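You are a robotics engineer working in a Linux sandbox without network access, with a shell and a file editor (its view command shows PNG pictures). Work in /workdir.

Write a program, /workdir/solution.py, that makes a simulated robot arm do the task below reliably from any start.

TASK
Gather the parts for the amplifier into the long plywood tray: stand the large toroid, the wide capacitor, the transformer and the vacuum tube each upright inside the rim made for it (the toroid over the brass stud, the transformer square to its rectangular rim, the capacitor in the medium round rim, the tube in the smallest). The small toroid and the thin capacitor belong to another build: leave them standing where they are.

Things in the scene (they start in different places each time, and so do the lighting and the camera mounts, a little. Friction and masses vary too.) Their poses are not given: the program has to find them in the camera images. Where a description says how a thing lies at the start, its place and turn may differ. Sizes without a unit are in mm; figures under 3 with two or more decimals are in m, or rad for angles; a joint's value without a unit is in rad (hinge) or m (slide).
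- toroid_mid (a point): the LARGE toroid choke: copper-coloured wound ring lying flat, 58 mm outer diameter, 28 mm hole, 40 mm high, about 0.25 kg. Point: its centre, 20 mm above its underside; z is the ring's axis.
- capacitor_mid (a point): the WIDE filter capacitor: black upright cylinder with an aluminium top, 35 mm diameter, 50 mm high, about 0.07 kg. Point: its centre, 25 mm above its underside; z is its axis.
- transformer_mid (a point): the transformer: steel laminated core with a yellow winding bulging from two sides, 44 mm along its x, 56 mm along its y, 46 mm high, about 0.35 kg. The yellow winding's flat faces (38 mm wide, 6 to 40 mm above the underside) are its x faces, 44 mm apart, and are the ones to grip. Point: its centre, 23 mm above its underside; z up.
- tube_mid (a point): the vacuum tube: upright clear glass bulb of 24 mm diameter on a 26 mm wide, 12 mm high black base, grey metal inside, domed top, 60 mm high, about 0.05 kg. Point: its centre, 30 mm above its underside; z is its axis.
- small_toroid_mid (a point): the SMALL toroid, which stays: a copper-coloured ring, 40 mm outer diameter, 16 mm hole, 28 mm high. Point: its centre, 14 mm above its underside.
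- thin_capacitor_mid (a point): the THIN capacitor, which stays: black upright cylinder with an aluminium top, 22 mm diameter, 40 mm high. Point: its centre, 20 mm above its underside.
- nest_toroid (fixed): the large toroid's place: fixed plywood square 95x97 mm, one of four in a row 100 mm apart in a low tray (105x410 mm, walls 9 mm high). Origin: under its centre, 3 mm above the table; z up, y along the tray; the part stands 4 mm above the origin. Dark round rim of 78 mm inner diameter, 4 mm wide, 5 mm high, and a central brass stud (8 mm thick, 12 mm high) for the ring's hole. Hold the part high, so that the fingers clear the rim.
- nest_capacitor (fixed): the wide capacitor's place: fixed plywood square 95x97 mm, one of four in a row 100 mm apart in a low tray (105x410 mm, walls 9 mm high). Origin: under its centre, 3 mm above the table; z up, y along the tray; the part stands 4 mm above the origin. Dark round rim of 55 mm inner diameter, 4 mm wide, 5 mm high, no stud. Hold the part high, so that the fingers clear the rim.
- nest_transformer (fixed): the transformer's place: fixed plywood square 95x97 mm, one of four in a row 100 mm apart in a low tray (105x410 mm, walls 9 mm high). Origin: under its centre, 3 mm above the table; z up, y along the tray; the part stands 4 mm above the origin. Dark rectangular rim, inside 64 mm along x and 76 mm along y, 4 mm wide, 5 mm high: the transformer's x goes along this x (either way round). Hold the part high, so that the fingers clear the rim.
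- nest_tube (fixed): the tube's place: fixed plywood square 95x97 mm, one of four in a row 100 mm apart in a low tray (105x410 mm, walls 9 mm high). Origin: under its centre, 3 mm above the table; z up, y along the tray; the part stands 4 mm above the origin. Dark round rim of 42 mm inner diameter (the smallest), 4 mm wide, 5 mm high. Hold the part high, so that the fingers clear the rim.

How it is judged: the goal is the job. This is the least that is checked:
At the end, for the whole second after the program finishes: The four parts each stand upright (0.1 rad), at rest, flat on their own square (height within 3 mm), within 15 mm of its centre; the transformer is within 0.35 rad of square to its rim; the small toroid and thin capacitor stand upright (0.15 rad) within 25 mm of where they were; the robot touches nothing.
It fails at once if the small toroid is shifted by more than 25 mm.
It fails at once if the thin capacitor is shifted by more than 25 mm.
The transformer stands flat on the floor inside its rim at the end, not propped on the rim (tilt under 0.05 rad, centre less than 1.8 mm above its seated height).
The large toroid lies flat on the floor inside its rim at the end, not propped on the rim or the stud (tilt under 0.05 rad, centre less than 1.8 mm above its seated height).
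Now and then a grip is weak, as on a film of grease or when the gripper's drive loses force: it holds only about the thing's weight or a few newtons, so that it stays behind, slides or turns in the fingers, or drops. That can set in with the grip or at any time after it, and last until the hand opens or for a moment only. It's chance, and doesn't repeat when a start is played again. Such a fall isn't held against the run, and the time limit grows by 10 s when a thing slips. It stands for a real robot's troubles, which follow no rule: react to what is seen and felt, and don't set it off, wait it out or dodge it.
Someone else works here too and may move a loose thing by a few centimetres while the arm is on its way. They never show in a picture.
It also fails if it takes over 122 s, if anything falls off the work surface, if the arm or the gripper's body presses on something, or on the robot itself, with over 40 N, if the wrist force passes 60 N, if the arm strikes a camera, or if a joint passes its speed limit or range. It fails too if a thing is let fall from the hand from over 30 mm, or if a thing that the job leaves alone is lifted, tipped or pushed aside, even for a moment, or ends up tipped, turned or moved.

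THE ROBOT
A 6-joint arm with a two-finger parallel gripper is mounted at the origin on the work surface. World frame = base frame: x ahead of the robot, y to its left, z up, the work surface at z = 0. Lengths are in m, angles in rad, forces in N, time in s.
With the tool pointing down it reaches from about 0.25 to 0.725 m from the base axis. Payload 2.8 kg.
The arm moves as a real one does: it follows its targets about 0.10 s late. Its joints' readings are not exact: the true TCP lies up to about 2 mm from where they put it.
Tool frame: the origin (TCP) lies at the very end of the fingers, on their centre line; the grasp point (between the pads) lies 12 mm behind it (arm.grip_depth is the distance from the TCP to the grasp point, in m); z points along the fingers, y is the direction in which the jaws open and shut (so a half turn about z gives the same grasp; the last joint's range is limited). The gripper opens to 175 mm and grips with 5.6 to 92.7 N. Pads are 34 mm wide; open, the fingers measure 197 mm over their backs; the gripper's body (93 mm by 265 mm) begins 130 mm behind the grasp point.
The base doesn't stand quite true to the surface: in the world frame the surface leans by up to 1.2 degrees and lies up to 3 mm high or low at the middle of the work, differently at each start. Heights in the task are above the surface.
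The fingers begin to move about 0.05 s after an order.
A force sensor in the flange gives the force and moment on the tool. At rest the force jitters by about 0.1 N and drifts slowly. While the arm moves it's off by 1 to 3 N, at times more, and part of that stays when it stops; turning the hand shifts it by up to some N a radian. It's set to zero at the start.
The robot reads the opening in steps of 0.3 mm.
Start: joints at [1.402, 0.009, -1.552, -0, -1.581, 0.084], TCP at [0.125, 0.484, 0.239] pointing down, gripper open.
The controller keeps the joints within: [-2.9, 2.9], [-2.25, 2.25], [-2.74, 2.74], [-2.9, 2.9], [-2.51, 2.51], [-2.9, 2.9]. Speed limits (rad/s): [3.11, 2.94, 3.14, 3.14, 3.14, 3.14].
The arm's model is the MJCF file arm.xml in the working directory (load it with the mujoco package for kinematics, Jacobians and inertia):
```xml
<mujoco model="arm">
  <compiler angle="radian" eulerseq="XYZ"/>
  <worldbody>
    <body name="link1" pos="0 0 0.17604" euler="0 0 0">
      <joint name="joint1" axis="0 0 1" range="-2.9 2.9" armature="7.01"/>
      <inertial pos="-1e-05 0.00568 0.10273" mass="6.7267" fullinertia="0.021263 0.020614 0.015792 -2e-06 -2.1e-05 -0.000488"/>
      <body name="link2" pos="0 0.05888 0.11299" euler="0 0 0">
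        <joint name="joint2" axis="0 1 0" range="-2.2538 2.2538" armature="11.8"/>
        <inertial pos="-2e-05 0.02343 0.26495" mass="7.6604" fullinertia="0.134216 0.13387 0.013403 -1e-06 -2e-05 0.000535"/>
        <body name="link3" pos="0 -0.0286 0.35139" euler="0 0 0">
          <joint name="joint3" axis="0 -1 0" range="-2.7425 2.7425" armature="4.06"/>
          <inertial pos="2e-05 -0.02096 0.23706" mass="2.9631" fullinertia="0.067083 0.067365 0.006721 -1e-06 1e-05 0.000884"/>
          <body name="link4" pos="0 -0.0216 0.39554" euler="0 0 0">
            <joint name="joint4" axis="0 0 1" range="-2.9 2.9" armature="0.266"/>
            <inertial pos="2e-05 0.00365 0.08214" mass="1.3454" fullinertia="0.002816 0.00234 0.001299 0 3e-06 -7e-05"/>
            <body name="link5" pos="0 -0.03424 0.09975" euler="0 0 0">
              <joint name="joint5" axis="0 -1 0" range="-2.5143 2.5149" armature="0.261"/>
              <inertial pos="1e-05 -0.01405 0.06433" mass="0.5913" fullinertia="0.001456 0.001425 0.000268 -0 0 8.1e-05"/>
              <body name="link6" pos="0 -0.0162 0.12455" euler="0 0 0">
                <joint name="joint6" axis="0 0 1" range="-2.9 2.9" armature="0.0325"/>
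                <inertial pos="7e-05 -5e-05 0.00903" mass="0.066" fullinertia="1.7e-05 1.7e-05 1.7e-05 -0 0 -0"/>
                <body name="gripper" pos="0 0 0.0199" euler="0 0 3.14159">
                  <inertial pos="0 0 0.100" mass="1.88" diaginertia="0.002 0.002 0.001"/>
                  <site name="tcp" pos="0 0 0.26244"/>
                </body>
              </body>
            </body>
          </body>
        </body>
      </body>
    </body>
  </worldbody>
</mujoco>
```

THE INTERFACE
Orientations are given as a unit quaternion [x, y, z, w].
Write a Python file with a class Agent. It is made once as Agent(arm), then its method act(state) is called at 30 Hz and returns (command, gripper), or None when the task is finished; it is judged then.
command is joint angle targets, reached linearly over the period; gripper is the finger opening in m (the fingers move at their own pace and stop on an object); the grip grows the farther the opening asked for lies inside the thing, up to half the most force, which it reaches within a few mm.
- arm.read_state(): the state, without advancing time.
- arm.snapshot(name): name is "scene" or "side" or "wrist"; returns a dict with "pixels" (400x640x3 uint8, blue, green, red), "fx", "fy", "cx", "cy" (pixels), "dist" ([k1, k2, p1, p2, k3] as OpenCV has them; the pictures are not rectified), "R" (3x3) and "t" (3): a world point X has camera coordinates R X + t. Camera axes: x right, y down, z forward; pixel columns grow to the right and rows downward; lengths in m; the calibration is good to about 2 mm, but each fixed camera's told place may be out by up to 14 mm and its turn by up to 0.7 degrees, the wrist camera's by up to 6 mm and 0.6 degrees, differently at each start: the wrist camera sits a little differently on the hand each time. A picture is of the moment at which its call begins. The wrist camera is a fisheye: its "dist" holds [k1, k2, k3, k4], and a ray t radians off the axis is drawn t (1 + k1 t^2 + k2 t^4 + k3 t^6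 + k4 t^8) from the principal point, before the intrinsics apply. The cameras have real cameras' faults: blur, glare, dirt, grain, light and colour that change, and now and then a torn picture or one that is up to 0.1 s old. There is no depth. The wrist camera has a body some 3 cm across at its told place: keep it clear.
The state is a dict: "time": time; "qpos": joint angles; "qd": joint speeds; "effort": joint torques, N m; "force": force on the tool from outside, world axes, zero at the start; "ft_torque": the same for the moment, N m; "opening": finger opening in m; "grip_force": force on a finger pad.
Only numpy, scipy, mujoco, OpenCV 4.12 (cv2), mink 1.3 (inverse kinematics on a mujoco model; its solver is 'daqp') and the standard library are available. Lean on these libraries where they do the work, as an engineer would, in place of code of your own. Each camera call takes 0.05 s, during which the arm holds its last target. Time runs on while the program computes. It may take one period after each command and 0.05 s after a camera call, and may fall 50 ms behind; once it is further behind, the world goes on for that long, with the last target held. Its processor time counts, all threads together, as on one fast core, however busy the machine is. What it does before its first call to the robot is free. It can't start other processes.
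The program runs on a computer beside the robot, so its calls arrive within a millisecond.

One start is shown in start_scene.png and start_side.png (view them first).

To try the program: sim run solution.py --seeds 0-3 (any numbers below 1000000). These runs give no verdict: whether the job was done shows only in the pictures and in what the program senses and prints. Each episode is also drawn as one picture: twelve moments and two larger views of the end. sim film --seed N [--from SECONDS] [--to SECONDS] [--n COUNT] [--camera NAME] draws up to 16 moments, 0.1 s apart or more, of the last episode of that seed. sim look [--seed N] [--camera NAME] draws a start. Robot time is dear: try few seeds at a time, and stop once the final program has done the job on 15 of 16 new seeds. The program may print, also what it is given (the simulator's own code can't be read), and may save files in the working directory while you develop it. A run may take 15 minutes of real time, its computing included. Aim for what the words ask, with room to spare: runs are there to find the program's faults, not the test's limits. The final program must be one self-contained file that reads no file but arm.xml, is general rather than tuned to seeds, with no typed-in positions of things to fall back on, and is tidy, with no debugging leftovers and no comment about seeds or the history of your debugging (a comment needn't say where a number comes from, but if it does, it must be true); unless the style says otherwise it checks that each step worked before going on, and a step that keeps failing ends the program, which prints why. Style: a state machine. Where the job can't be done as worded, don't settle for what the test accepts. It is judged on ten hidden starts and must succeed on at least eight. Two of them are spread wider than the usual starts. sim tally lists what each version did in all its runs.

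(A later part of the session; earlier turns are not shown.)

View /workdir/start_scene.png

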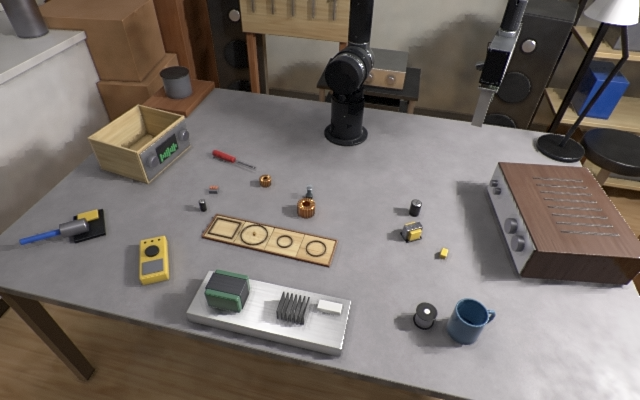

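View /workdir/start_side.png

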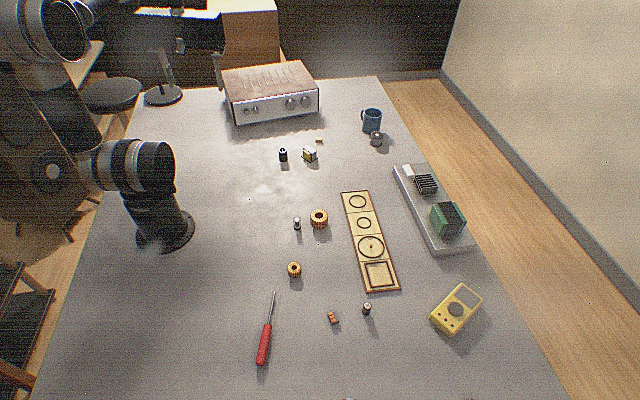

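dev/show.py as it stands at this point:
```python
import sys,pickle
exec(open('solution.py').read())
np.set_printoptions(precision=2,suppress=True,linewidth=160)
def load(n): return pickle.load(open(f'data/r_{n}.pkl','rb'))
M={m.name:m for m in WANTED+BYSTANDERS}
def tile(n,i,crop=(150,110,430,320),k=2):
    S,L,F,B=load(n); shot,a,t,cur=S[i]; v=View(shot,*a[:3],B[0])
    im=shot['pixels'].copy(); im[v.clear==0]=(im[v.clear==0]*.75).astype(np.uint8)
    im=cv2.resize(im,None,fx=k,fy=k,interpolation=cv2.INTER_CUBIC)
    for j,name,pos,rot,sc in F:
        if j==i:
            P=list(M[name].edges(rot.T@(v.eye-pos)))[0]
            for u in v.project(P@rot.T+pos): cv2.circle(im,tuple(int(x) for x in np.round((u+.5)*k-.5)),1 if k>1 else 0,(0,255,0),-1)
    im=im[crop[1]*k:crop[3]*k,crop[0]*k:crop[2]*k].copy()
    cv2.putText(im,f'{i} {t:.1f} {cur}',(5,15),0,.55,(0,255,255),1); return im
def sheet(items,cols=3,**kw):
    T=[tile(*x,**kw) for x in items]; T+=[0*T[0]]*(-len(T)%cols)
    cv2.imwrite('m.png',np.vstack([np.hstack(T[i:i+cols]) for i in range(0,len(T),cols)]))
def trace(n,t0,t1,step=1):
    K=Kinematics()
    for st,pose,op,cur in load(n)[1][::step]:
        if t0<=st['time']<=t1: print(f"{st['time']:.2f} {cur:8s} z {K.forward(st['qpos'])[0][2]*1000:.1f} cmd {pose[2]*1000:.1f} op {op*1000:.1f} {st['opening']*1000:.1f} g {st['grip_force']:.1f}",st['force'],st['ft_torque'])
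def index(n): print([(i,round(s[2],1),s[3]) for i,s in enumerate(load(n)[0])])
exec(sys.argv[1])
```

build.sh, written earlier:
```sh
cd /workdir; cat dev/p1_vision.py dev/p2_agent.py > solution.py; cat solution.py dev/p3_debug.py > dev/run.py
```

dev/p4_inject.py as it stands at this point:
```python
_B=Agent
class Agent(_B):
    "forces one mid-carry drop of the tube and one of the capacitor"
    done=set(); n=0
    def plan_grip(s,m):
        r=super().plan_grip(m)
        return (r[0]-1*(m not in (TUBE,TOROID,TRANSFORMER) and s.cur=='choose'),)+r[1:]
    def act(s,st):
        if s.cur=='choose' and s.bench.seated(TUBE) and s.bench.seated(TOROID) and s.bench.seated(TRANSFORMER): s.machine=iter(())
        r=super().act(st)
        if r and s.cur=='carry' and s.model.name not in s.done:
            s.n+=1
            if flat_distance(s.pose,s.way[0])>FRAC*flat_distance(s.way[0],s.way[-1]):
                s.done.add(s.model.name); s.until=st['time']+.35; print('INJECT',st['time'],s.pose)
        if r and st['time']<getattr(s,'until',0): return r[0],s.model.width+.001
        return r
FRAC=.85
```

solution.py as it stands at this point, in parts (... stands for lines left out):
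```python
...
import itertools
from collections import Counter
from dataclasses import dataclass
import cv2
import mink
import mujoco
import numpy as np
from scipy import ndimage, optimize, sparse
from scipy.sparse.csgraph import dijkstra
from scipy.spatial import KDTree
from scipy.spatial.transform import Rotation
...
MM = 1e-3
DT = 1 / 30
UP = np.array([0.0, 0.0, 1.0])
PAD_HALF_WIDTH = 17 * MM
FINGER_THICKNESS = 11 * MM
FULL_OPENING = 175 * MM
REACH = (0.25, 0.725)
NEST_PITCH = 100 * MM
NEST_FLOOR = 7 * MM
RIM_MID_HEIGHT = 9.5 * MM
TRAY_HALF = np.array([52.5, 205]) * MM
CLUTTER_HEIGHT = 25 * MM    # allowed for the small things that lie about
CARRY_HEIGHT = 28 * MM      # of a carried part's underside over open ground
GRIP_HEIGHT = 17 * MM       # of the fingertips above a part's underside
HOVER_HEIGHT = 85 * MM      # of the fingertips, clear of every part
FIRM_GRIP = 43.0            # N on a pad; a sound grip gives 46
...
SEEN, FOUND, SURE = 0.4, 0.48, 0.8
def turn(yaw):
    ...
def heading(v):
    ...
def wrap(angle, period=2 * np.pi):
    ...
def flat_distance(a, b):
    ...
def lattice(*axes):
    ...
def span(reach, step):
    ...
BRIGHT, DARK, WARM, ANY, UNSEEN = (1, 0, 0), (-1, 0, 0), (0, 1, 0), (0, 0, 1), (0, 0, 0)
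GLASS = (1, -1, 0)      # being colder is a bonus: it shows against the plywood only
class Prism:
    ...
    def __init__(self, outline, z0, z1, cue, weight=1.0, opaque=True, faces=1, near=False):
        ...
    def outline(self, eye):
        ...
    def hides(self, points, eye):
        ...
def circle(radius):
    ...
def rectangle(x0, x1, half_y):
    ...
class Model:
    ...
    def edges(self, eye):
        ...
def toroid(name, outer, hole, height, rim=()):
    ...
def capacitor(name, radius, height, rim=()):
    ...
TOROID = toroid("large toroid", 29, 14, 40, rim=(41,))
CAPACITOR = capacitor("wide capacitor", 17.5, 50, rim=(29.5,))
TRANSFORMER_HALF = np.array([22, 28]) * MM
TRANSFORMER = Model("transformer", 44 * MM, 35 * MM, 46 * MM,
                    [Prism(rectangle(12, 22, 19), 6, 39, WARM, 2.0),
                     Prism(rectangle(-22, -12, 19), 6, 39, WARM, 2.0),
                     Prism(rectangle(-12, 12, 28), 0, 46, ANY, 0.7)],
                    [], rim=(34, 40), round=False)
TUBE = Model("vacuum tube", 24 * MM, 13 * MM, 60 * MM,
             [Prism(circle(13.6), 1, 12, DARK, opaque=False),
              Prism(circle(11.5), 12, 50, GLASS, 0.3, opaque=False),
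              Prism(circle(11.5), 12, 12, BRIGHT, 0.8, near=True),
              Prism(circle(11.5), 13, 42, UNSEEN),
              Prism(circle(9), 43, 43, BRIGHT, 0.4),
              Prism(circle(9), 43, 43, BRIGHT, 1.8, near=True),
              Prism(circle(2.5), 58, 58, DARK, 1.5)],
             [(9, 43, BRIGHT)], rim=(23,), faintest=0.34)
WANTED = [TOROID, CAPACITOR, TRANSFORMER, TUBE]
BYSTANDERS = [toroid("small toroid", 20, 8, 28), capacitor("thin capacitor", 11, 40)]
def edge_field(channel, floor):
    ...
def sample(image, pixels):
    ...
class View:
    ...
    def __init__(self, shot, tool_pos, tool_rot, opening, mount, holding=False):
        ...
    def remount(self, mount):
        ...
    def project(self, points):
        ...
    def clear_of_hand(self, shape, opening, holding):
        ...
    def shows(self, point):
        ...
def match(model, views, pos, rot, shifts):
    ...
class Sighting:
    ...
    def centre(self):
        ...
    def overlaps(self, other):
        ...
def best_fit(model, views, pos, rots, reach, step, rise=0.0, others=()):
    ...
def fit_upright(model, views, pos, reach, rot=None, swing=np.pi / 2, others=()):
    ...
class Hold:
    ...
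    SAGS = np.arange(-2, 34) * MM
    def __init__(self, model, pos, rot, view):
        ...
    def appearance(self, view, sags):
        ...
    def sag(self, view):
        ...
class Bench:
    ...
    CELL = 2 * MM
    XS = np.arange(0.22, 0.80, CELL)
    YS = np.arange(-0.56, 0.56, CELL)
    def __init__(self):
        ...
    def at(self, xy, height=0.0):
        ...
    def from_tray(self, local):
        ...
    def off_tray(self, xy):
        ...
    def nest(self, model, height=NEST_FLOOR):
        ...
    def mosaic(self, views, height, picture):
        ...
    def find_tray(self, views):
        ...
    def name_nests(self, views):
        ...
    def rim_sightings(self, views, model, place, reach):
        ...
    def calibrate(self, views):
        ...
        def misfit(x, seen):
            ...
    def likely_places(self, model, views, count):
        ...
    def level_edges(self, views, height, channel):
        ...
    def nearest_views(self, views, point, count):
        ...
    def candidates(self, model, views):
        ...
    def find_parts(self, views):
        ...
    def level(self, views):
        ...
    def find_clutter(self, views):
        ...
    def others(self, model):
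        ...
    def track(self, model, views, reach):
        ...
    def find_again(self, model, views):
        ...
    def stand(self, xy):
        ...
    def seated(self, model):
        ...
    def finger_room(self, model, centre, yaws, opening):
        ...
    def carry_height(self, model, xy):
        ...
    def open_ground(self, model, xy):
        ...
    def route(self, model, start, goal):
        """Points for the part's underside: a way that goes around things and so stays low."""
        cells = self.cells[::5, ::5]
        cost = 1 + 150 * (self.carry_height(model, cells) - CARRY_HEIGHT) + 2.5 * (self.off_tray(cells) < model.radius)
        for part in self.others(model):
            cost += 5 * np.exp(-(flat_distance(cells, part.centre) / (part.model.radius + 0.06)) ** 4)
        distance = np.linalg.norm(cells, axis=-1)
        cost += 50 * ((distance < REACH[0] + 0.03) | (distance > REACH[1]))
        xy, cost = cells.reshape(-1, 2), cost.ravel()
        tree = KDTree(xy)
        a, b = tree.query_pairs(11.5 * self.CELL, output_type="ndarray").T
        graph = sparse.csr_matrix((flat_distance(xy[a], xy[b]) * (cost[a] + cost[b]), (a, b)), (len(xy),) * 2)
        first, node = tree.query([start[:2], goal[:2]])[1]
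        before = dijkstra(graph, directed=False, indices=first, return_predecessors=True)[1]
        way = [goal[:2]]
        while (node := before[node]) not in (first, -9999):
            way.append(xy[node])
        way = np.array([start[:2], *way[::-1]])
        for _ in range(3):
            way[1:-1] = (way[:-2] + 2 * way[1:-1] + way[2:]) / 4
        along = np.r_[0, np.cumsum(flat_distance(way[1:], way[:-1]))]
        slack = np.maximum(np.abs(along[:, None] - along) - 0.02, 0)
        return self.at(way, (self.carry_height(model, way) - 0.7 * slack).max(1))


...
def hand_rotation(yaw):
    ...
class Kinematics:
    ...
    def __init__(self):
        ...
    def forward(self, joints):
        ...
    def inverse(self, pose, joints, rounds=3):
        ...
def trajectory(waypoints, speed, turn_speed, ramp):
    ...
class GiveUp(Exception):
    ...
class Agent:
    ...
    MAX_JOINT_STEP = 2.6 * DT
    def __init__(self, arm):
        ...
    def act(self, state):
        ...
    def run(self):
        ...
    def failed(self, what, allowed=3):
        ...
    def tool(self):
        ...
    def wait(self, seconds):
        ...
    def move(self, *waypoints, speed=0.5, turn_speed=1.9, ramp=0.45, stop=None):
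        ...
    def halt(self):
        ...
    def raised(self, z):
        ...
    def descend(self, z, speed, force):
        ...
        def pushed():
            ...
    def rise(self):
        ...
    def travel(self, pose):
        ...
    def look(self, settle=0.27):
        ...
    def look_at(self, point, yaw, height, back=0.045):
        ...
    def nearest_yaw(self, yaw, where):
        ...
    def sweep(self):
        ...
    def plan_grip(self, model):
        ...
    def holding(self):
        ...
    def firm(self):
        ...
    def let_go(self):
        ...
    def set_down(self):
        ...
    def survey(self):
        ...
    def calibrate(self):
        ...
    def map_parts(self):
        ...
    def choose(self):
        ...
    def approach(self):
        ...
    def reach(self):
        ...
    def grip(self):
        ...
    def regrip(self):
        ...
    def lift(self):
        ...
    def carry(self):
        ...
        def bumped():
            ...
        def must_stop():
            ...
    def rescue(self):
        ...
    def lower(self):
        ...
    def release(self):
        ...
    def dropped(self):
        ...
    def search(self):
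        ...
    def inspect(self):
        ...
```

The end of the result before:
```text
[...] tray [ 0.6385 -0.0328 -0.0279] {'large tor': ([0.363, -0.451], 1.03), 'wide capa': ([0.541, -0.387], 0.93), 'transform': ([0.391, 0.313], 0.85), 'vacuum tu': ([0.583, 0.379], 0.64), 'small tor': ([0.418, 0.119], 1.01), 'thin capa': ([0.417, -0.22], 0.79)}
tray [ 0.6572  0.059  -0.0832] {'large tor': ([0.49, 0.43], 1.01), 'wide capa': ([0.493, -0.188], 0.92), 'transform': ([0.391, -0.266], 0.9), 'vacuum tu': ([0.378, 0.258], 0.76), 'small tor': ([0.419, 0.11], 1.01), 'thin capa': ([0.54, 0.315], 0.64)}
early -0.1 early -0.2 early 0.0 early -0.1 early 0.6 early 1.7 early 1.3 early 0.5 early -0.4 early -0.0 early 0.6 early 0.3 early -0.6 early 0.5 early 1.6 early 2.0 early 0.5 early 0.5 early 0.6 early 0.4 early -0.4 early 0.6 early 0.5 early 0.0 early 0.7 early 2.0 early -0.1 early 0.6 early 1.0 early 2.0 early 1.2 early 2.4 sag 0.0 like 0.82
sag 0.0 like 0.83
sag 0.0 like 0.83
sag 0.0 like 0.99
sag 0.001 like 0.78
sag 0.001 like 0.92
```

```bash
cd /workdir; sed -n '/^seed 10: ran/,/^seed 12/p' log.txt | awk '$1>50' | cut -c1-150; python dev/show.py "trace('6578_734',58.3,61.0,3)"; python - <<'E'
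import cv2,numpy as np,re
P=re.findall(r'picture: (\S+)',open('log.txt').read())
T=[cv2.imread(p)[675:] for p in P]
T=[cv2.resize(t,None,fx=.8,fy=.8,interpolation=cv2.INTER_AREA) for t in T]
cv2.imwrite('m.png',np.vstack([np.hstack(T[i:i+2]) for i in range(0,8,2)]))
E
```

View /workdir/m.png

```text
seed 10: ran (75.25 s, 2.53 s of it while the program computed)
  peaks (forces smoothed over 0.04 s; joint_speed as a share of its limit): {'wrist_N': 9.55, 'joint_speed': 0.7}
  printed:
    51.7 choose wide capacitor[0.302 0.809 0.059]
    51.8 approach  [capacitor 0.90 d=[-0.5  4. ]]
    53.7 reach  [capacitor 0.85 d=[ 0.  -0.5]]
    56.9 grip held [ 0.1772 -0.     16.7203] F 46.3 w 34.3
    57.6 lift  sag 0.0 like 0.98 far 0.15
    58.8 s: wide capacitor: the hold is failing
    61.3 grip held [ 0.1427  0.     16.4345] F 46.3 w 34.3
    62.0 lift  sag 0.0 like 0.98 far 0.15
    67.7 lower early -0.1
    69.5 release  [capacitor 0.82 d=[ 0.  -0.5] nest=[ 0.  -0.4]]
    73.8 s: all four parts stand in their rims
    71.4 inspect  [ge toroid 0.84 d=[0.5 0. ] nest=[ 0.5 -0.5]] [capacitor 0.80 d=[ 0.5 -0.5] nest=[ 0.5 -0.9]] [ansformer 0.90 d=[ 0.5 -1.5] nest=[ 1
    data/r_6578_734.pkl
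seed 12: ran (67.68 s, 2.69 s of it while the program computed)
58.33 lift     z 49.7 cmd 49.6 op 27.0 34.3 g 46.3 [0.2  0.15 0.07] [-0.01 -0.    0.02]
58.43 lift     z 49.9 cmd 49.6 op 27.0 34.3 g 46.3 [ 0.11  0.31 -0.81] [-0.01 -0.   -0.01]
58.58 carry    z 49.9 cmd 49.6 op 27.0 34.3 g 46.3 [-0.    0.21 -0.95] [0. 0. 0.]
58.68 carry    z 49.9 cmd 49.6 op 27.0 34.6 g 22.5 [ 0.18  0.19 -0.91] [-0.01 -0.02 -0.  ]
58.78 carry    z 49.9 cmd 49.6 op 27.0 34.6 g 15.0 [ 0.04  0.45 -0.99] [-0.  0.  0.]
58.88 rescue   z 49.9 cmd 49.5 op 27.0 34.6 g 14.9 [ 0.22  0.64 -1.11] [ 0. -0. -0.]
58.98 rescue   z 49.9 cmd 48.4 op 27.0 34.6 g 14.9 [-0.04  0.26 -1.  ] [0.01 0.01 0.01]
59.08 rescue   z 49.5 cmd 46.3 op 27.0 34.6 g 14.9 [-0.06  0.66 -0.77] [ 0.01 -0.02  0.01]
59.18 rescue   z 48.3 cmd 44.1 op 27.0 34.6 g 14.9 [-0.42 -0.35 -1.77] [0.   0.03 0.01]
59.28 rescue   z 46.7 cmd 41.9 op 27.0 34.6 g 14.9 [ 0.13  0.74 -0.78] [-0.01  0.01  0.  ]
59.38 rescue   z 44.0 cmd 39.7 op 27.0 34.6 g 14.9 [0.08 1.01 0.86] [-0.06  0.    0.02]
59.48 rescue   z 41.0 cmd 37.5 op 27.0 34.6 g 14.9 [ 0.58  0.94 -0.51] [-0.02  0.01  0.02]
59.58 rescue   z 38.3 cmd 35.3 op 27.0 34.6 g 14.9 [0.13 0.49 0.6 ] [-0.05  0.01  0.  ]
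59.68 rescue   z 35.9 cmd 33.1 op 27.0 34.6 g 14.9 [ 0.43  0.41 -0.71] [-0.02  0.01  0.03]
59.78 rescue   z 33.6 cmd 30.9 op 27.0 34.6 g 14.9 [-0.41 -0.23 -0.6 ] [ 0.01 -0.   -0.03]
59.88 rescue   z 31.4 cmd 28.7 op 27.0 34.6 g 14.9 [ 0.3   0.15 -0.31] [-0.01 -0.    0.01]
59.98 rescue   z 29.2 cmd 27.0 op 27.0 34.6 g 14.9 [-0.32 -0.04  0.07] [-0.03 -0.01 -0.  ]
60.08 rescue   z 27.3 cmd 26.6 op 27.0 34.6 g 14.9 [-0.12  0.02 -0.19] [-0.02  0.   -0.01]
60.18 rescue   z 26.5 cmd 26.6 op 27.0 34.6 g 14.9 [-0.03  0.22 -0.49] [-0.   -0.    0.01]
60.28 rescue   z 26.4 cmd 26.6 op 27.0 34.6 g 14.9 [ 0.12  0.37 -0.59] [-0.   -0.01  0.  ]
60.38 rescue   z 26.4 cmd 26.5 op 27.0 34.6 g 14.9 [-0.2   0.46 -0.49] [0.   0.01 0.  ]
60.48 rescue   z 26.4 cmd 25.9 op 27.0 34.6 g 14.9 [ 0.12  0.49 -0.92] [-0.02  0.   -0.  ]
60.58 rescue   z 26.3 cmd 24.8 op 27.0 34.6 g 14.9 [-0.09  0.29 -0.41] [ 0.01 -0.01 -0.  ]
60.68 rescue   z 25.3 cmd 23.6 op 27.0 34.6 g 14.9 [0.05 1.27 0.  ] [-0.03  0.01  0.02]
60.78 rescue   z 23.9 cmd 22.4 op 27.0 34.6 g 14.9 [ 0.12  0.4  -0.5 ] [-0.03  0.01  0.02]
60.88 rescue   z 22.6 cmd 21.2 op 27.0 34.6 g 14.9 [-0.02  1.13 -0.3 ] [-0.04  0.    0.  ]
60.98 regrip   z 21.5 cmd 21.8 op 59.0 34.6 g 14.9 [-0.32  0.29  1.63] [-0.1  -0.05 -0.01]
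```

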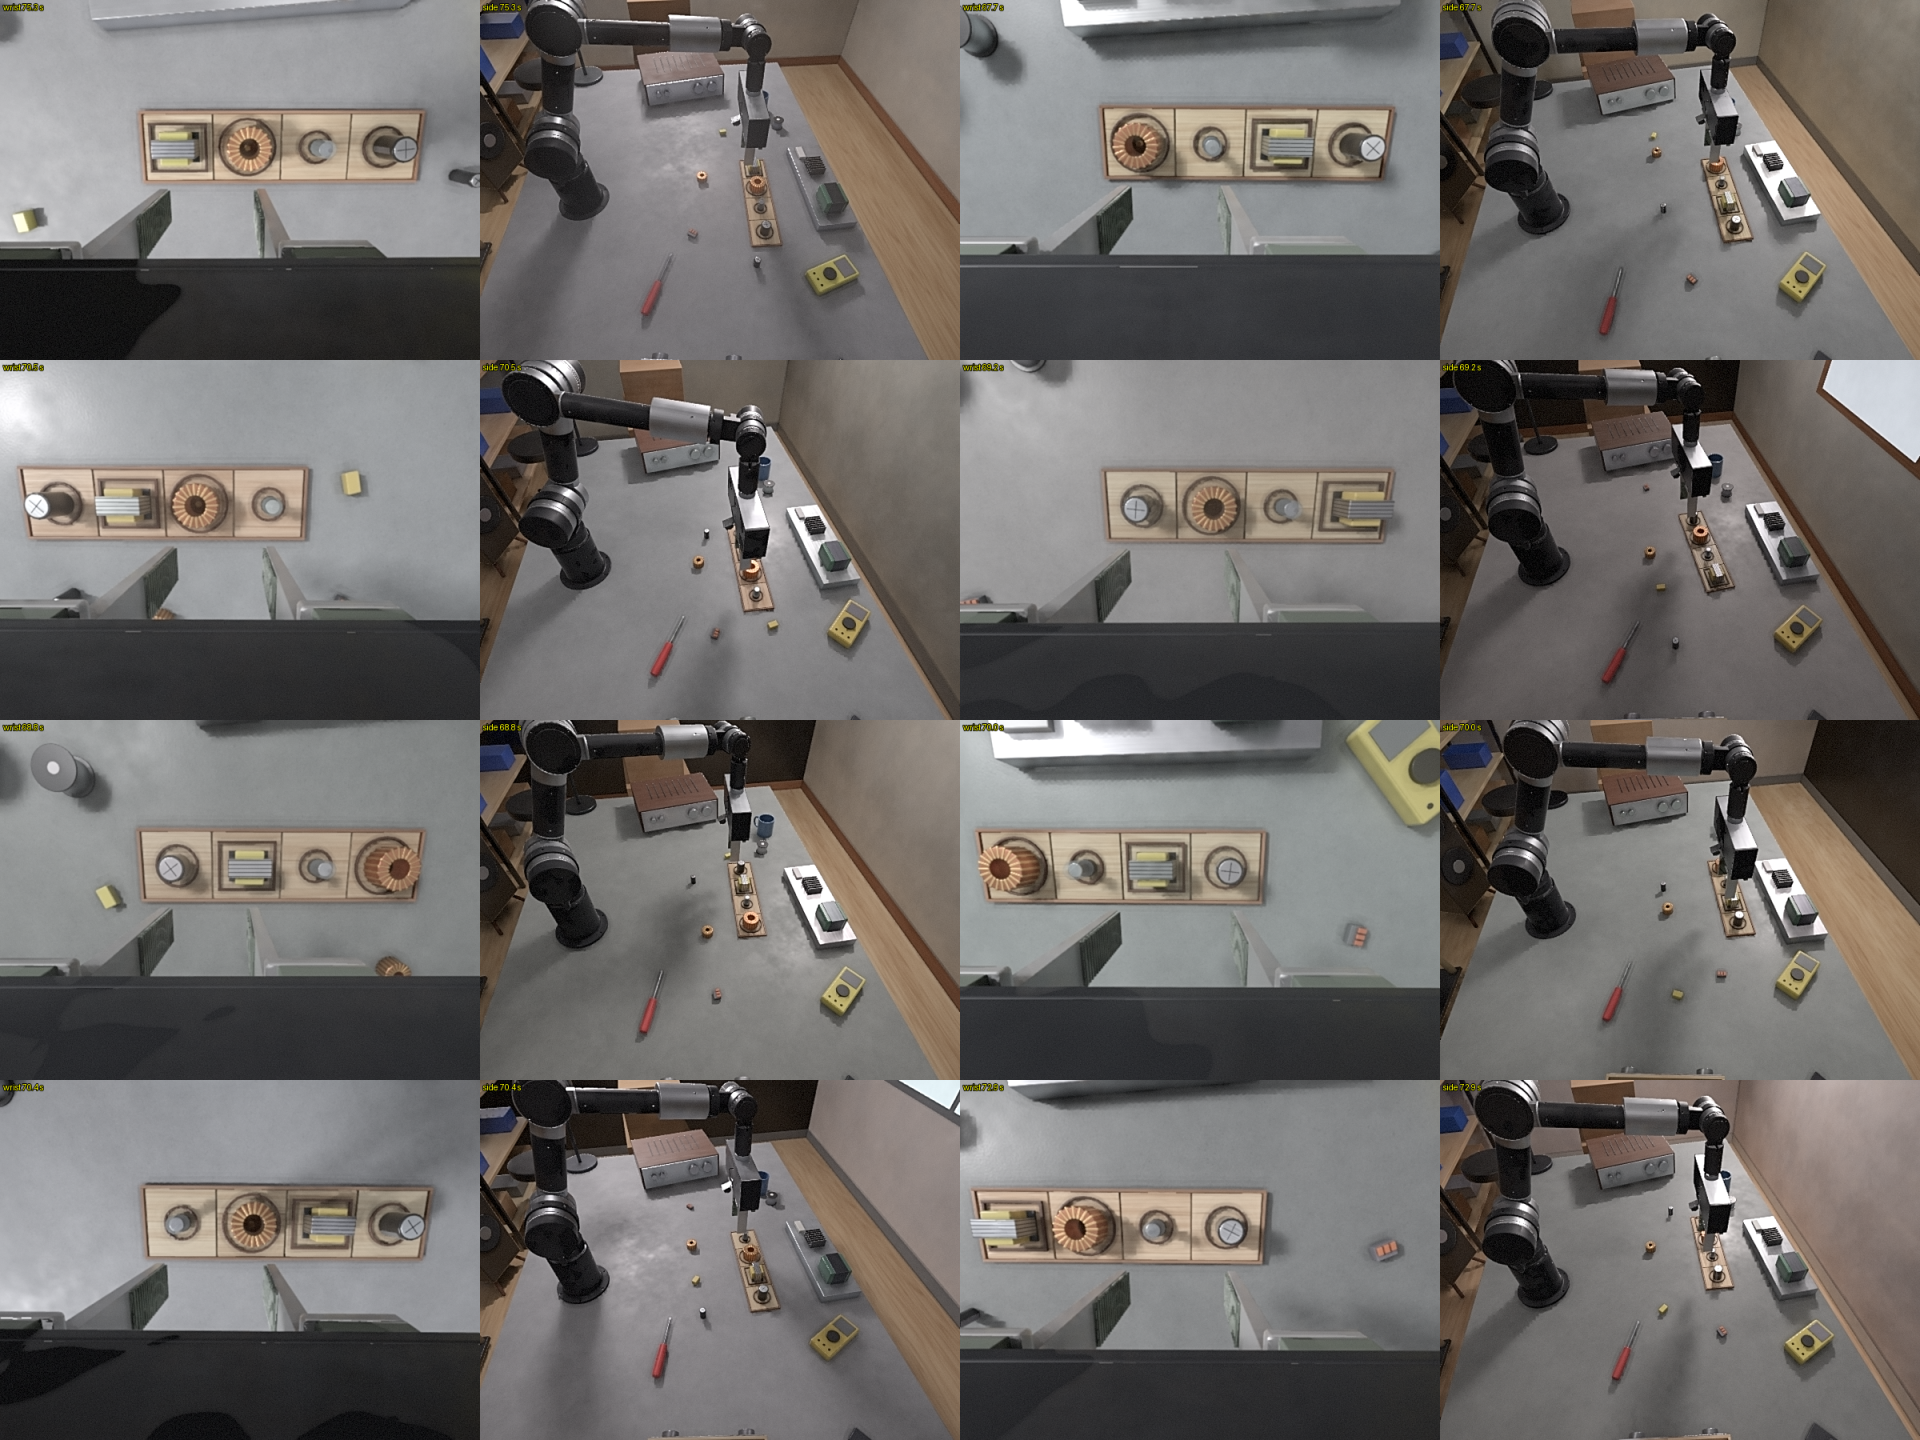

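```bash
cd /workdir; sed -i 's/(part.model.radius + 0.06)) \*\* 4/(part.model.radius + 0.07)) ** 4/' dev/p1_vision.py; sh dev/build.sh; sed -n 1,520p solution.py; awk 'length>120{print FILENAME": "FNR}' solution.py; grep choose log.txt | grep -o "\[.*" | tr -d '[]' | sort -n | head -4
```

```bash
cd /workdir; sed -i 's/m not in (TUBE,TOROID,TRANSFORMER)/m not in (CAPACITOR,TOROID)/; s/s.bench.seated(TUBE) and s.bench.seated(TOROID) and s.bench.seated(TRANSFORMER)/s.bench.seated(TOROID) and s.bench.seated(CAPACITOR)/' dev/p4_inject.py; sh dev/build.sh; sim run dev/inj.py --seeds 9 | cut -c1-170
```

```text
"""Stand four amplifier parts in their rims in the plywood tray.

The wrist camera surveys the bench. The tray's rims, seen from several sides, give the
tray's pose and the camera's true place on the hand. Parts are found by matching the
outlines of simple solid models to the pictures. A state machine then fetches the parts
one by one and checks each step by sight and by feel.
"""
import itertools
from collections import Counter
from dataclasses import dataclass

import cv2
import mink
import mujoco
import numpy as np
from scipy import ndimage, optimize, sparse
from scipy.sparse.csgraph import dijkstra
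from scipy.spatial import KDTree
from scipy.spatial.transform import Rotation

cv2.setNumThreads(1)

MM = 1e-3
DT = 1 / 30
UP = np.array([0.0, 0.0, 1.0])

PAD_HALF_WIDTH = 17 * MM
FINGER_THICKNESS = 11 * MM
FULL_OPENING = 175 * MM
REACH = (0.25, 0.725)

NEST_PITCH = 100 * MM
NEST_FLOOR = 7 * MM
RIM_MID_HEIGHT = 9.5 * MM
TRAY_HALF = np.array([52.5, 205]) * MM

CLUTTER_HEIGHT = 25 * MM    # allowed for the small things that lie about
CARRY_HEIGHT = 28 * MM      # of a carried part's underside over open ground
GRIP_HEIGHT = 17 * MM       # of the fingertips above a part's underside
HOVER_HEIGHT = 85 * MM      # of the fingertips, clear of every part

FIRM_GRIP = 43.0            # N on a pad; a sound grip gives 46

# Outline scores: enough to confirm a part, to find it somewhere else, to stop looking.
SEEN, FOUND, SURE = 0.4, 0.48, 0.8


def turn(yaw):
    c, s = np.cos(yaw), np.sin(yaw)
    return np.array([[c, -s, 0], [s, c, 0], [0, 0, 1.0]])


def heading(v):
    return np.arctan2(v[1], v[0])


def wrap(angle, period=2 * np.pi):
    return (angle + period / 2) % period - period / 2


def flat_distance(a, b):
    return np.linalg.norm(np.asarray(a)[..., :2] - np.asarray(b)[..., :2], axis=-1)


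def lattice(*axes):
    """All combinations of the axes' values, as an array of shape (n1, n2, ..., axes)."""
    return np.stack(np.meshgrid(*axes, indexing="ij"), -1)


def span(reach, step):
    n = round(reach / step)
    return np.arange(-n, n + 1) * step


# ---------------------------------------------------------------- models of the parts

# What an outline looks like from outside to inside: (brighter, warmer, any change).
BRIGHT, DARK, WARM, ANY, UNSEEN = (1, 0, 0), (-1, 0, 0), (0, 1, 0), (0, 0, 1), (0, 0, 0)
GLASS = (1, -1, 0)      # being colder is a bonus: it shows against the plywood only


class Prism:
    """A convex prism (sizes in mm) with sample points along its edges.

    One without height is a mark that shows only from the side it faces; with near=True
    only the half of it that is nearer to the eye counts.
    """

    def __init__(self, outline, z0, z1, cue, weight=1.0, opaque=True, faces=1, near=False):
        corners = np.c_[outline, np.zeros(len(outline))] * MM
        sides = np.roll(corners, -1, 0) - corners
        normals = np.cross(sides, UP) / np.linalg.norm(sides, axis=1)[:, None]
        low, high = UP * z0 * MM, UP * z1 * MM
        edges = []
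        for i, (corner, side, normal) in enumerate(zip(corners, sides, normals)):
            if z0 == z1:
                edges.append((corner + high, side, faces * UP, -normal * near))
            else:
                edges += [(corner + high, side, UP, normal), (corner + low, side, -UP, normal),
                          (corner + low, high - low, normals[i - 1], normal)]
        samples = []
        for start, along, face_a, face_b in edges:
            n = max(1, round(np.linalg.norm(along) / (4 * MM)))
            samples += [(start + along * (k + 0.5) / n, along / n, face_a, face_b) for k in range(n)]
        self.points, self.steps, self.face_a, self.face_b = map(np.array, zip(*samples))
        self.centre = corners.mean(0) + (low + high) / 2
        self.normals = np.vstack([normals, UP, -UP])
        self.offsets = np.r_[(normals * corners).sum(1), high[2], -low[2]] - 0.3 * MM
        self.cue = weight * np.array(cue, float)
        self.opaque = opaque and z0 != z1

    def outline(self, eye):
        """Which sample points lie on the outline as seen from the eye."""
        sight = eye - self.points
        return ((self.face_a * sight).sum(1) > 0) != ((self.face_b * sight).sum(1) > 0)

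    def hides(self, points, eye):
        rate = (eye - points) @ self.normals.T + 1e-12
        reach = (self.offsets - points @ self.normals.T) / rate
        enter = np.where(rate < 0, reach, 0).max(1)
        return np.maximum(enter, 0) < np.where(rate > 0, reach, 1).min(1)


def circle(radius):
    angles = np.linspace(0, 2 * np.pi, 32 if radius > 16 else 20, endpoint=False)
    return radius * np.c_[np.cos(angles), np.sin(angles)]


def rectangle(x0, x1, half_y):
    return np.array([[x0, -half_y], [x1, -half_y], [x1, half_y], [x0, half_y]], float)


@dataclass
class Model:
    """A part's shape. Its frame lies at the middle of its underside."""
    name: str
    width: float            # between the faces that are gripped
    radius: float           # of the circle around its footprint
    height: float
    prisms: list
    discs: list             # (radius, height, cue) of the level circles that give it away
    rim: tuple = ()         # middle line of its rim: (radius,) or (half x, half y)
    round: bool = True
    faintest: float = 0.48  # the least outline score that counts from afar

    def edges(self, eye):
        """Visible outline samples: points, steps along the edge, inner points, cues."""
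        found = []
        for prism in self.prisms:
            index = np.flatnonzero(prism.outline(eye) & prism.cue.any())
            for other in self.prisms:
                if other is not prism and other.opaque:
                    index = index[~other.hides(prism.points[index], eye)]
            ones = np.ones((len(index), 1))
            found.append((prism.points[index], prism.steps[index], ones * prism.centre, ones * prism.cue))
        return map(np.vstack, zip(*found))


def toroid(name, outer, hole, height, rim=()):
    prisms = [Prism(circle(outer), 2, height - 2, WARM),
              Prism(circle(hole - 0.5), height, height, DARK, 2.0),
              Prism(circle(hole - 0.5), 0, 0, DARK, 2.0, faces=-1)]
    discs = [(outer, height - 2, WARM), (hole, height, DARK)]
    return Model(name, 2 * outer * MM, outer * MM, height * MM, prisms, discs, rim)


def capacitor(name, radius, height, rim=()):
    lid = 0.84 * radius
    prisms = [Prism(circle(radius + 0.8), 0, height - 0.2, DARK),
              Prism(circle(lid), height, height, BRIGHT, 2.0)]
    return Model(name, 2 * radius * MM, radius * MM, height * MM, prisms, [(lid, height, BRIGHT)], rim, faintest=0.42)


TOROID = toroid("large toroid", 29, 14, 40, rim=(41,))
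CAPACITOR = capacitor("wide capacitor", 17.5, 50, rim=(29.5,))
TRANSFORMER_HALF = np.array([22, 28]) * MM
TRANSFORMER = Model("transformer", 44 * MM, 35 * MM, 46 * MM,
                    [Prism(rectangle(12, 22, 19), 6, 39, WARM, 2.0),
                     Prism(rectangle(-22, -12, 19), 6, 39, WARM, 2.0),
                     Prism(rectangle(-12, 12, 28), 0, 46, ANY, 0.7)],
                    [], rim=(34, 40), round=False)
TUBE = Model("vacuum tube", 24 * MM, 13 * MM, 60 * MM,
             [Prism(circle(13.6), 1, 12, DARK, opaque=False),
              Prism(circle(11.5), 12, 50, GLASS, 0.3, opaque=False),
              Prism(circle(11.5), 12, 12, BRIGHT, 0.8, near=True),
              Prism(circle(11.5), 13, 42, UNSEEN),
              Prism(circle(9), 43, 43, BRIGHT, 0.4),
              Prism(circle(9), 43, 43, BRIGHT, 1.8, near=True),
              Prism(circle(2.5), 58, 58, DARK, 1.5)],
             [(9, 43, BRIGHT)], rim=(23,), faintest=0.34)
WANTED = [TOROID, CAPACITOR, TRANSFORMER, TUBE]
BYSTANDERS = [toroid("small toroid", 20, 8, 28), capacitor("thin capacitor", 11, 40)]


# ---------------------------------------------------------------- pictures

def edge_field(channel, floor):
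    """The channel's gradient, scaled by the contrast around it."""
    smooth = cv2.GaussianBlur(channel, (0, 0), 0.9)
    gx, gy = (cv2.Sobel(smooth, cv2.CV_32F, *d, scale=1 / 8) for d in ((1, 0), (0, 1)))
    power = gx * gx + gy * gy
    scale = np.sqrt(0.6 * power + 0.6 * cv2.GaussianBlur(power, (0, 0), 2.5) + floor ** 2)
    return [gx / scale, gy / scale]


def sample(image, pixels):
    pixels = pixels.astype(np.float32)
    return cv2.remap(image, pixels, None, cv2.INTER_LINEAR)


class View:
    """One wrist picture with its camera pose and the feature images made from it."""

    def __init__(self, shot, tool_pos, tool_rot, opening, mount, holding=False):
        self.told_rot = np.array(shot["R"])
        self.told_eye = -self.told_rot.T @ np.array(shot["t"])
        self.focal = np.array([shot["fx"], shot["fy"]])
        self.principal = np.array([shot["cx"], shot["cy"]])
        self.dist = np.array(shot["dist"], float)
        self.tool_pos, self.tool_rot = tool_pos, tool_rot
        self.remount(mount)
        self.clear = self.clear_of_hand(shot["pixels"].shape[:2], opening, holding)
        pixels = cv2.medianBlur(np.ascontiguousarray(shot["pixels"]), 3).astype(np.float32)
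        blue, green, red = cv2.split(cv2.log(pixels + 12))
        self.light = (blue + 2 * green + red) / 4
        bench = self.clear[::8, ::8] > 0
        self.warmth = (red + green) / 2 - blue
        self.warmth -= np.median(self.warmth[::8, ::8][bench])
        self.redness = red - green
        self.redness -= np.median(self.redness[::8, ::8][bench])
        self.edges = cv2.merge([g * self.clear for g in
                                edge_field(self.light, 0.007) + edge_field(self.warmth, 0.015)])

    def remount(self, mount):
        """Correct the told pose by a turn and a shift in the camera's own frame."""
        self.rot = Rotation.from_rotvec(mount[:3]).as_matrix() @ self.told_rot
        self.eye = self.told_eye + self.told_rot.T @ mount[3:]

    def project(self, points):
        local = (points - self.eye) @ self.rot.T
        off_axis = np.hypot(local[..., 0], local[..., 1]) + 1e-12
        angle = np.arctan2(off_axis, local[..., 2])
        drawn = angle * np.polyval([*self.dist[::-1], 1], angle * angle)
        return local[..., :2] * (drawn / off_axis)[..., None] * self.focal + self.principal

    def clear_of_hand(self, shape, opening, holding):
        """0 where the hand may cover the bench or, if it is holding one, the part; else 1."""
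        clear = np.ones(shape, np.uint8)
        inner, outer = opening / 2 - (1 if holding else 4) * MM, opening / 2 + FINGER_THICKNESS + 5 * MM
        finger = lattice([-0.022, 0.021], [inner, outer], [-0.13, 0.003]).reshape(-1, 3)
        knuckle = lattice([-0.03, 0.023], [inner, inner + 0.07], [-0.16, -0.125]).reshape(-1, 3)
        camera_side = np.sign((self.eye - self.tool_pos) @ self.tool_rot[:, 1])
        for box, side in itertools.product((finger, knuckle), [camera_side] if holding else [1, -1]):
            corners = self.project(self.tool_pos + (box * [1, side, 1]) @ self.tool_rot.T)
            cv2.fillConvexPoly(clear, cv2.convexHull(corners.astype(np.int32)), 0)
        clear[round(0.745 * shape[0]):] = 0
        clear[:2] = clear[:, :2] = clear[:, -2:] = 0
        return clear.astype(np.float32)

    def shows(self, point):
        return sample(self.clear, self.project(point)[None, None])[0, 0] > 0.5


def match(model, views, pos, rot, shifts):
    """How well the model's outlines fit the views (at most 1), for each shift of its pose."""
    total, seen, whole = 0.0, 0.0, 1e-9
    for view in views:
        points, steps, inner, cues = model.edges(rot.T @ (view.eye - pos))
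        points, steps, inner = points @ rot.T + pos, steps @ rot.T, inner @ rot.T + pos
        here, ahead, inside, *moved = view.project(
            np.stack([points, points + steps, inner, *(points + MM * axis for axis in np.eye(3))]))
        normals = (ahead - here)[:, ::-1] * [1, -1]
        normals *= np.sign((normals * (inside - here)).sum(1))[:, None]
        weights = np.linalg.norm(normals, axis=1) * np.maximum(cues, -cues * [1, 0, 0]).sum(1)
        pixels = here + (shifts / MM @ (np.stack(moved) - here).reshape(3, -1)).reshape(len(shifts), -1, 2)
        edges = sample(view.edges, pixels)
        signed = np.c_[normals * cues[:, :1], normals * cues[:, 1:2]].astype(np.float32)
        total = total + edges.reshape(len(shifts), -1) @ signed.ravel()
        loose = cues[:, 2] > 0
        if loose.any():
            total = total + np.abs((edges[:, loose, :2] * normals[loose]).sum(2)) @ cues[loose, 2]
        seen = seen + sample(view.clear, pixels) @ weights
        whole = max(whole, weights.sum())
    return total / np.maximum(seen, 0.7 * whole)


@dataclass
class Sighting:
    model: Model
    pos: np.ndarray
    rot: np.ndarray
    score: float

    @property
    def centre(self):
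        return self.pos + UP * self.model.height / 2

    def overlaps(self, other):
        return flat_distance(self.pos, other.pos) < 0.45 * (self.model.width + other.model.width)


def best_fit(model, views, pos, rots, reach, step, rise=0.0, others=()):
    """The best match over the given turns and a grid of shifts, keeping out of the others."""
    shifts = lattice(span(reach, step), span(reach, step), span(rise, 2 * step)).reshape(-1, 3)
    taken = np.zeros(len(shifts))
    for other in others:
        taken += flat_distance(pos + shifts, other.centre) < 0.4 * (model.width + other.model.width)
    fits = []
    for rot in rots:
        scores = match(model, views, pos, rot, shifts) - taken
        fits.append(Sighting(model, pos + shifts[scores.argmax()], rot, float(scores.max())))
    return max(fits, key=lambda fit: fit.score)


def fit_upright(model, views, pos, reach, rot=None, swing=np.pi / 2, others=()):
    """Find the part standing within reach of pos, and within swing of the turn rot."""
    rot = np.eye(3) if rot is None else rot
    for step, yaw_step in ((2 * MM, 0.15), (0.5 * MM, 0.03)):
        yaws = [0] if model.round else span(swing, yaw_step)
        fit = best_fit(model, views, pos, [turn(yaw) @ rot for yaw in yaws], reach, step, others=others)
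        pos, rot, reach, swing = fit.pos, fit.rot, 2.5 * MM, 0.12
    return fit


class Hold:
    """How a part sits in the hand, and how its top looked there when it was gripped."""

    SAGS = np.arange(-2, 34) * MM

    def __init__(self, model, pos, rot, view):
        self.pos, self.rot = pos, rot       # in the tool frame
        spots = lattice(span(model.radius, MM), span(model.width / 2 - 2 * MM, MM), [0]).reshape(-1, 3)
        self.spots = spots[np.linalg.norm(spots, axis=1) < model.radius] + pos + rot[:, 2] * model.height * 0.9
        self.looks = self.appearance(view, np.zeros(1))[0]

    def appearance(self, view, sags):
        points = view.tool_pos + (self.spots + sags[:, None, None] * UP) @ view.tool_rot.T
        looks = sample(view.edges, view.project(points)).reshape(len(sags), -1)
        return looks / (np.linalg.norm(looks, axis=1, keepdims=True) + 1e-9)

    def sag(self, view):
        """How far the part has slid towards the fingertips; infinite if it looks quite different."""
        likeness = self.appearance(view, self.SAGS) @ self.looks
        return self.SAGS[likeness.argmax()] if likeness.max() > 0.35 else np.inf


# ---------------------------------------------------------------- the bench

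class Bench:
    """What is known of the surface, the tray, the parts and the camera's mounting."""

    CELL = 2 * MM
    XS = np.arange(0.22, 0.80, CELL)
    YS = np.arange(-0.56, 0.56, CELL)

    def __init__(self):
        self.mount = np.zeros(6)
        self.plane = np.zeros(3)        # height at the middle of the map, slope in x and in y
        self.tray = None                # x, y, yaw
        self.slots = {}                 # part's name: place along the tray
        self.parts = {}                 # part's name: latest sighting
        self.clutter = np.zeros((0, 2))
        self.cells = lattice(self.XS, self.YS)

    def at(self, xy, height=0.0):
        """The points that lie the given height above the surface."""
        xy = np.asarray(xy)[..., :2]
        z = self.plane[0] + (xy - [self.XS.mean(), 0]) @ self.plane[1:] + height
        return np.concatenate([xy, np.asarray(z)[..., None]], -1)

    def from_tray(self, local):
        return self.tray[:2] + np.asarray(local) @ turn(self.tray[2])[:2, :2].T

    def off_tray(self, xy):
        """Distance from the tray's outline, 0 inside it."""
        local = (np.asarray(xy)[..., :2] - self.tray[:2]) @ turn(self.tray[2])[:2, :2]
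        return np.linalg.norm(np.maximum(np.abs(local) - TRAY_HALF, 0), axis=-1)

    def nest(self, model, height=NEST_FLOOR):
        return self.at(self.from_tray([0, self.slots[model.name]]), height)

    def mosaic(self, views, height, picture):
        """The mean over the views of picture(view), laid on a level above the surface."""
        points = self.at(self.cells, height)
        total = count = 0.0
        for view in views:
            pixels = view.project(points)
            clear = sample(view.clear, pixels)
            total, count = total + clear * sample(picture(view), pixels), count + clear
        return (total / np.maximum(count, 1)).astype(np.float32)

    def find_tray(self, views):
        """Place the tray roughly by its colour. False if nothing looks like it."""
        wood = self.mosaic(views, NEST_FLOOR, lambda view: np.clip(view.warmth / 0.12, 0, 1))[::2, ::2]
        offsets = lattice(*[span(0.24, 2 * self.CELL)] * 2)
        best = -np.inf
        for yaw in span(np.pi / 2, 0.035):
            outside = (np.abs(offsets @ turn(yaw)[:2, :2]) - TRAY_HALF).max(-1)
            inside, border = outside < 0, (outside >= 0) & (outside < 0.02)
            kernel = (inside / inside.sum() - border / border.sum()).astype(np.float32)
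            _, score, _, (j, i) = cv2.minMaxLoc(cv2.filter2D(wood, -1, kernel, borderType=cv2.BORDER_CONSTANT))
            if score > best:
                best, self.tray = score, np.array([*self.cells[2 * i, 2 * j], yaw])
        return best > 0.25

    def name_nests(self, views):
        """Tell the nests apart by their rims. False if one of them is in doubt."""
        places = (np.arange(4) - 1.5) * NEST_PITCH
        fit = np.array([[np.mean([s for s, _, _ in self.rim_sightings(views, model, place, 0.016)] or [0])
                         for place in places] for model in WANTED])
        rows, columns = optimize.linear_sum_assignment(-fit)
        self.slots = {WANTED[r].name: places[c] for r, c in zip(rows, columns)}
        return fit[rows, columns].min() > 0.3

    def rim_sightings(self, views, model, place, reach):
        """(score, view, pixel of the centre) for each view that shows the whole rim."""
        half = max(model.rim) * MM + 6 * MM
        offsets = np.abs(lattice(*[span(half, MM)] * 2)) / MM
        gap = (np.linalg.norm(offsets, axis=-1) - model.rim[0] if model.round
               else (offsets - model.rim).max(-1))
        template = ((gap / 3) ** 2 - 1) * np.exp(-(gap / 3) ** 2 / 2)
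        local = lattice(*[span(half + reach, MM)] * 2) + [0, place]
        points = self.at(self.from_tray(local), RIM_MID_HEIGHT)
        margin = round(reach / MM)
        for view in views:
            pixels = view.project(points)
            if sample(view.clear, pixels)[margin:-margin, margin:-margin].mean() < 0.9:
                continue
            patch = sample(view.light, pixels)
            patch -= cv2.GaussianBlur(patch, (0, 0), 4)
            scores = cv2.matchTemplate(patch, template.astype(np.float32), cv2.TM_CCOEFF_NORMED)
            shift = ndimage.center_of_mass(np.maximum(scores - 0.85 * abs(scores.max()), 0) + 1e-12)
            centre = self.from_tray((np.array(shift) - margin) * MM + [0, place])
            yield scores.max(), view, view.project(self.at(centre, RIM_MID_HEIGHT))

    def calibrate(self, views):
        """Fit the camera's mounting, the tray and the surface to the rims; the misfit in pixels."""
        spread = np.r_[[0.005] * 3, [3 * MM] * 3, 2 * MM, 0.012, 0.012]

        def misfit(x, seen):
            self.mount, self.plane, self.tray = x[:6].copy(), x[6:9].copy(), x[9:].copy()
            for view in views:
                view.remount(self.mount)
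            errors = [view.project(self.nest(model, RIM_MID_HEIGHT)) - pixel for model, view, pixel in seen]
            return np.r_[np.ravel(errors), 0.7 * x[:9] / spread]

        for reach in (0.016, 0.006):
            seen = [(model, view, pixel) for model in WANTED for score, view, pixel
                    in self.rim_sightings(views, model, self.slots[model.name], reach) if score > 0.3]
            if len(seen) < 8:
                return np.inf
            x = optimize.least_squares(misfit, np.r_[self.mount, self.plane, self.tray], args=(seen,),
                                       loss="soft_l1", x_scale=0.01, ftol=1e-4).x
            errors = misfit(x, seen)[:-9]
        return np.median(np.abs(errors))

    def likely_places(self, model, views, count):
        """Where the part's telltale circles, or its colour, show best over all views."""
        if not model.round:
            yellow = self.mosaic(views, 0.035, lambda view: np.clip((view.warmth - view.redness) / 0.25, 0, 1))
            distance = np.linalg.norm(lattice(*[span(0.04, self.CELL)] * 2), axis=-1)
            kernel = np.select([distance < 0.011, distance < 0.026, distance < 0.03], [-1.5, 1, 0], -0.3)
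            score = cv2.filter2D(yellow, -1, kernel.astype(np.float32))
        else:
            score = 0.0
            for radius, height, cue in model.discs:
                field_x, field_y = self.level_edges(views, height * MM, 2 * int(cue == WARM))
                offsets = lattice(*[span(radius * MM + 2 * self.CELL, self.CELL)] * 2) / MM
                distance = np.linalg.norm(offsets, axis=-1) + 1e-6
                ring = np.exp(-(distance - radius) ** 2 / 2)
                inward = (-sum(cue) * offsets * (ring / ring.sum() / distance)[..., None]).astype(np.float32)
                score = score + cv2.filter2D(field_x, -1, inward[..., 0]) + cv2.filter2D(field_y, -1, inward[..., 1])
        within_reach = np.linalg.norm(self.cells, axis=-1) < REACH[1] + 0.06
        peaks = np.argwhere((score == cv2.dilate(score, np.ones((15, 15)))) & (score > 0) & within_reach)
        peaks = peaks[np.argsort(-score[tuple(peaks.T)])[:count]]
        return self.cells[tuple(peaks.T)]

    def level_edges(self, views, height, channel):
        """The edge field on a level above the surface, in world axes; views from overhead count most."""
        points = self.at(self.cells, height)
        total = count = 0.0
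        for view in views:
            pixels = view.project(points)
            overhead = np.exp(-(flat_distance(points, view.eye) / 0.35) ** 2)
            total = total + overhead[..., None] * (sample(view.edges, pixels)[..., channel:channel + 2] @ view.rot[:2, :2])
            count = count + overhead * sample(view.clear, pixels)
        return cv2.split((total / np.maximum(count, 1.2)[..., None]).astype(np.float32))

    def nearest_views(self, views, point, count):
        showing = [view for view in views if view.shows(point)]
        return sorted(showing, key=lambda view: np.linalg.norm(view.eye - point))[:count]

    def candidates(self, model, views):
        """The model fitted at each likely place where it passes for the part."""
        for xy in self.likely_places(model, views, 20 if model.round else 5):
            near = self.nearest_views(views, self.at(xy, model.height / 2), 4 if model.round else 2)
            if near:
                fit = fit_upright(model, near, self.stand(xy), (4 if model.round else 10) * MM)
                if fit.score > model.faintest:
                    yield fit

    def find_parts(self, views):
        """Give every part its own place so that they fit best together; the names of the unseen."""
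        models = WANTED + BYSTANDERS
        fits = [fit for model in models for fit in self.candidates(model, views)]
        fits = [fit for fit in sorted(fits, key=lambda fit: -fit.score)
                if not any(rival.score > fit.score + 0.22 and rival.overlaps(fit) for rival in fits)]
        options = [[fit for fit in fits if fit.model is model][:3] + [None] for model in models]
        choices = ([fit for fit in choice if fit] for choice in itertools.product(*options))
        for choice in sorted(choices, key=lambda choice: -sum(fit.score for fit in choice)):
            if not any(a.overlaps(b) for a, b in itertools.combinations(choice, 2)):
                self.parts = {fit.model.name: fit for fit in choice}
                break
        return [model.name for model in models if model.name not in self.parts]

    def level(self, views):
        """Refine the surface's slope from the heights at which the parts are seen."""
        nests = [self.nest(model, 0) for model in WANTED]
        feet = [best_fit(part.model, near, part.pos, [part.rot], 3 * MM, 0.5 * MM, rise=7 * MM).pos
                for part in self.parts.values() if len(near := self.nearest_views(views, part.centre, 5)) > 2]
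solution.py: 485
 0.013 -0.431  0.068
0.017 0.344 0.082
 0.022 -2.203  0.082
 0.026 -1.128  0.048
```

```text
seed 9: ran (58.33 s, 2.58 s of it while the program computed)
  peaks (forces smoothed over 0.04 s; joint_speed as a share of its limit): {'wrist_N': 14.9, 'joint_speed': 0.65}; upsets: ['toroid was moved 22 mm at 15.6 s']
  printed:
    12.4 map_parts mount [ 0.0092  0.0036  0.004  -0.0009 -0.0025 -0.0024] plane [ 0.0003 -0.0095 -0.0051] tray [0.6694 0.048  0.0556] {'large tor': ([0.49, -0.121], 0.99
    12.4 choose wide capacitor[0.036 0.026 0.059]
    14.8 approach  [capacitor 0.87 d=[1.  0.5]] [ge toroid 0.98 d=[-18.5 -12. ]] [ansformer 0.88 d=[0.5 1. ]]
    16.4 reach  [capacitor 0.82 d=[-0.5  0. ]]
    19.5 grip held [ 0.193  -0.     16.7309] F 46.3 w 34.3
    20.2 lift  sag 0.0 like 0.97 far 0.22
    INJECT 22.1583 [ 0.6519 -0.0008  0.0437  0.0265]
    22.7 s: wide capacitor: bumped into something on the way
    22.8 s: wide capacitor: the hold is failing
    23.1 release  [capacitor 0.82 d=[-4.  1.] nest=[-5.1  1.2]]
    24.8 choose large toroid[ 0.155 -0.275  0.082]
    24.8 approach  [ge toroid 0.97 d=[0.5 1. ]] [cuum tube 0.70 d=[1.  0.5]]
    26.1 reach  [ge toroid 0.90 d=[-0.5  0.5]]
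    29.1 grip held [ 0.1714 -0.     16.7636] F 46.3 w 57.8
    29.9 lift  sag 0.0 like 0.81 far 0.32
    INJECT 32.7417 [ 0.6028  0.1677  0.0433 -0.2727]
    33.4 s: large toroid: slipped out of the fingers
    33.7 search  [ge toroid 0.90 d=[-35.5  -5.5]]
    36.5 choose large toroid[0.083 0.289 0.082]
    36.6 approach  [ge toroid 0.87 d=[-1.   0.5]] [capacitor 0.80 d=[ 0.5 -2. ] nest=[-4.6 -0.8]] [ll toroid 0.98 d=[-0.5  0.5]] [capacitor 0.55 d=[ 0. -1.]]
    37.5 reach  [ge toroid 0.81 d=[-1.  0.]]
    40.5 grip held [ 0.1731 -0.     16.7308] F 45.9 w 56.7
    41.3 lift  sag 0.0 like 0.86 far 0.14
    43.6 lower early -0.4
    47.3 s: large toroid: not yet in its rim
    45.5 release  [ge toroid 0.75 d=[6. 2.] nest=[6.2 2. ]]
    47.3 reach  [ge toroid 0.75 d=[-0.5  0. ] nest=[5.7 2. ]]
    51.0 grip held [-0.0594 -0.     16.7075] F 46.3 w 58.0
    51.7 lift  sag 0.0 like 0.80 far 0.15
    53.3 lower early 0.0
    55.1 release  [ge toroid 0.71 d=[0.5 1. ] nest=[0.5 1. ]]
    data/r_6693_479.pkl
seed 9 drawn, picture: /workdir/pics/film_33_9.png
1 run
```

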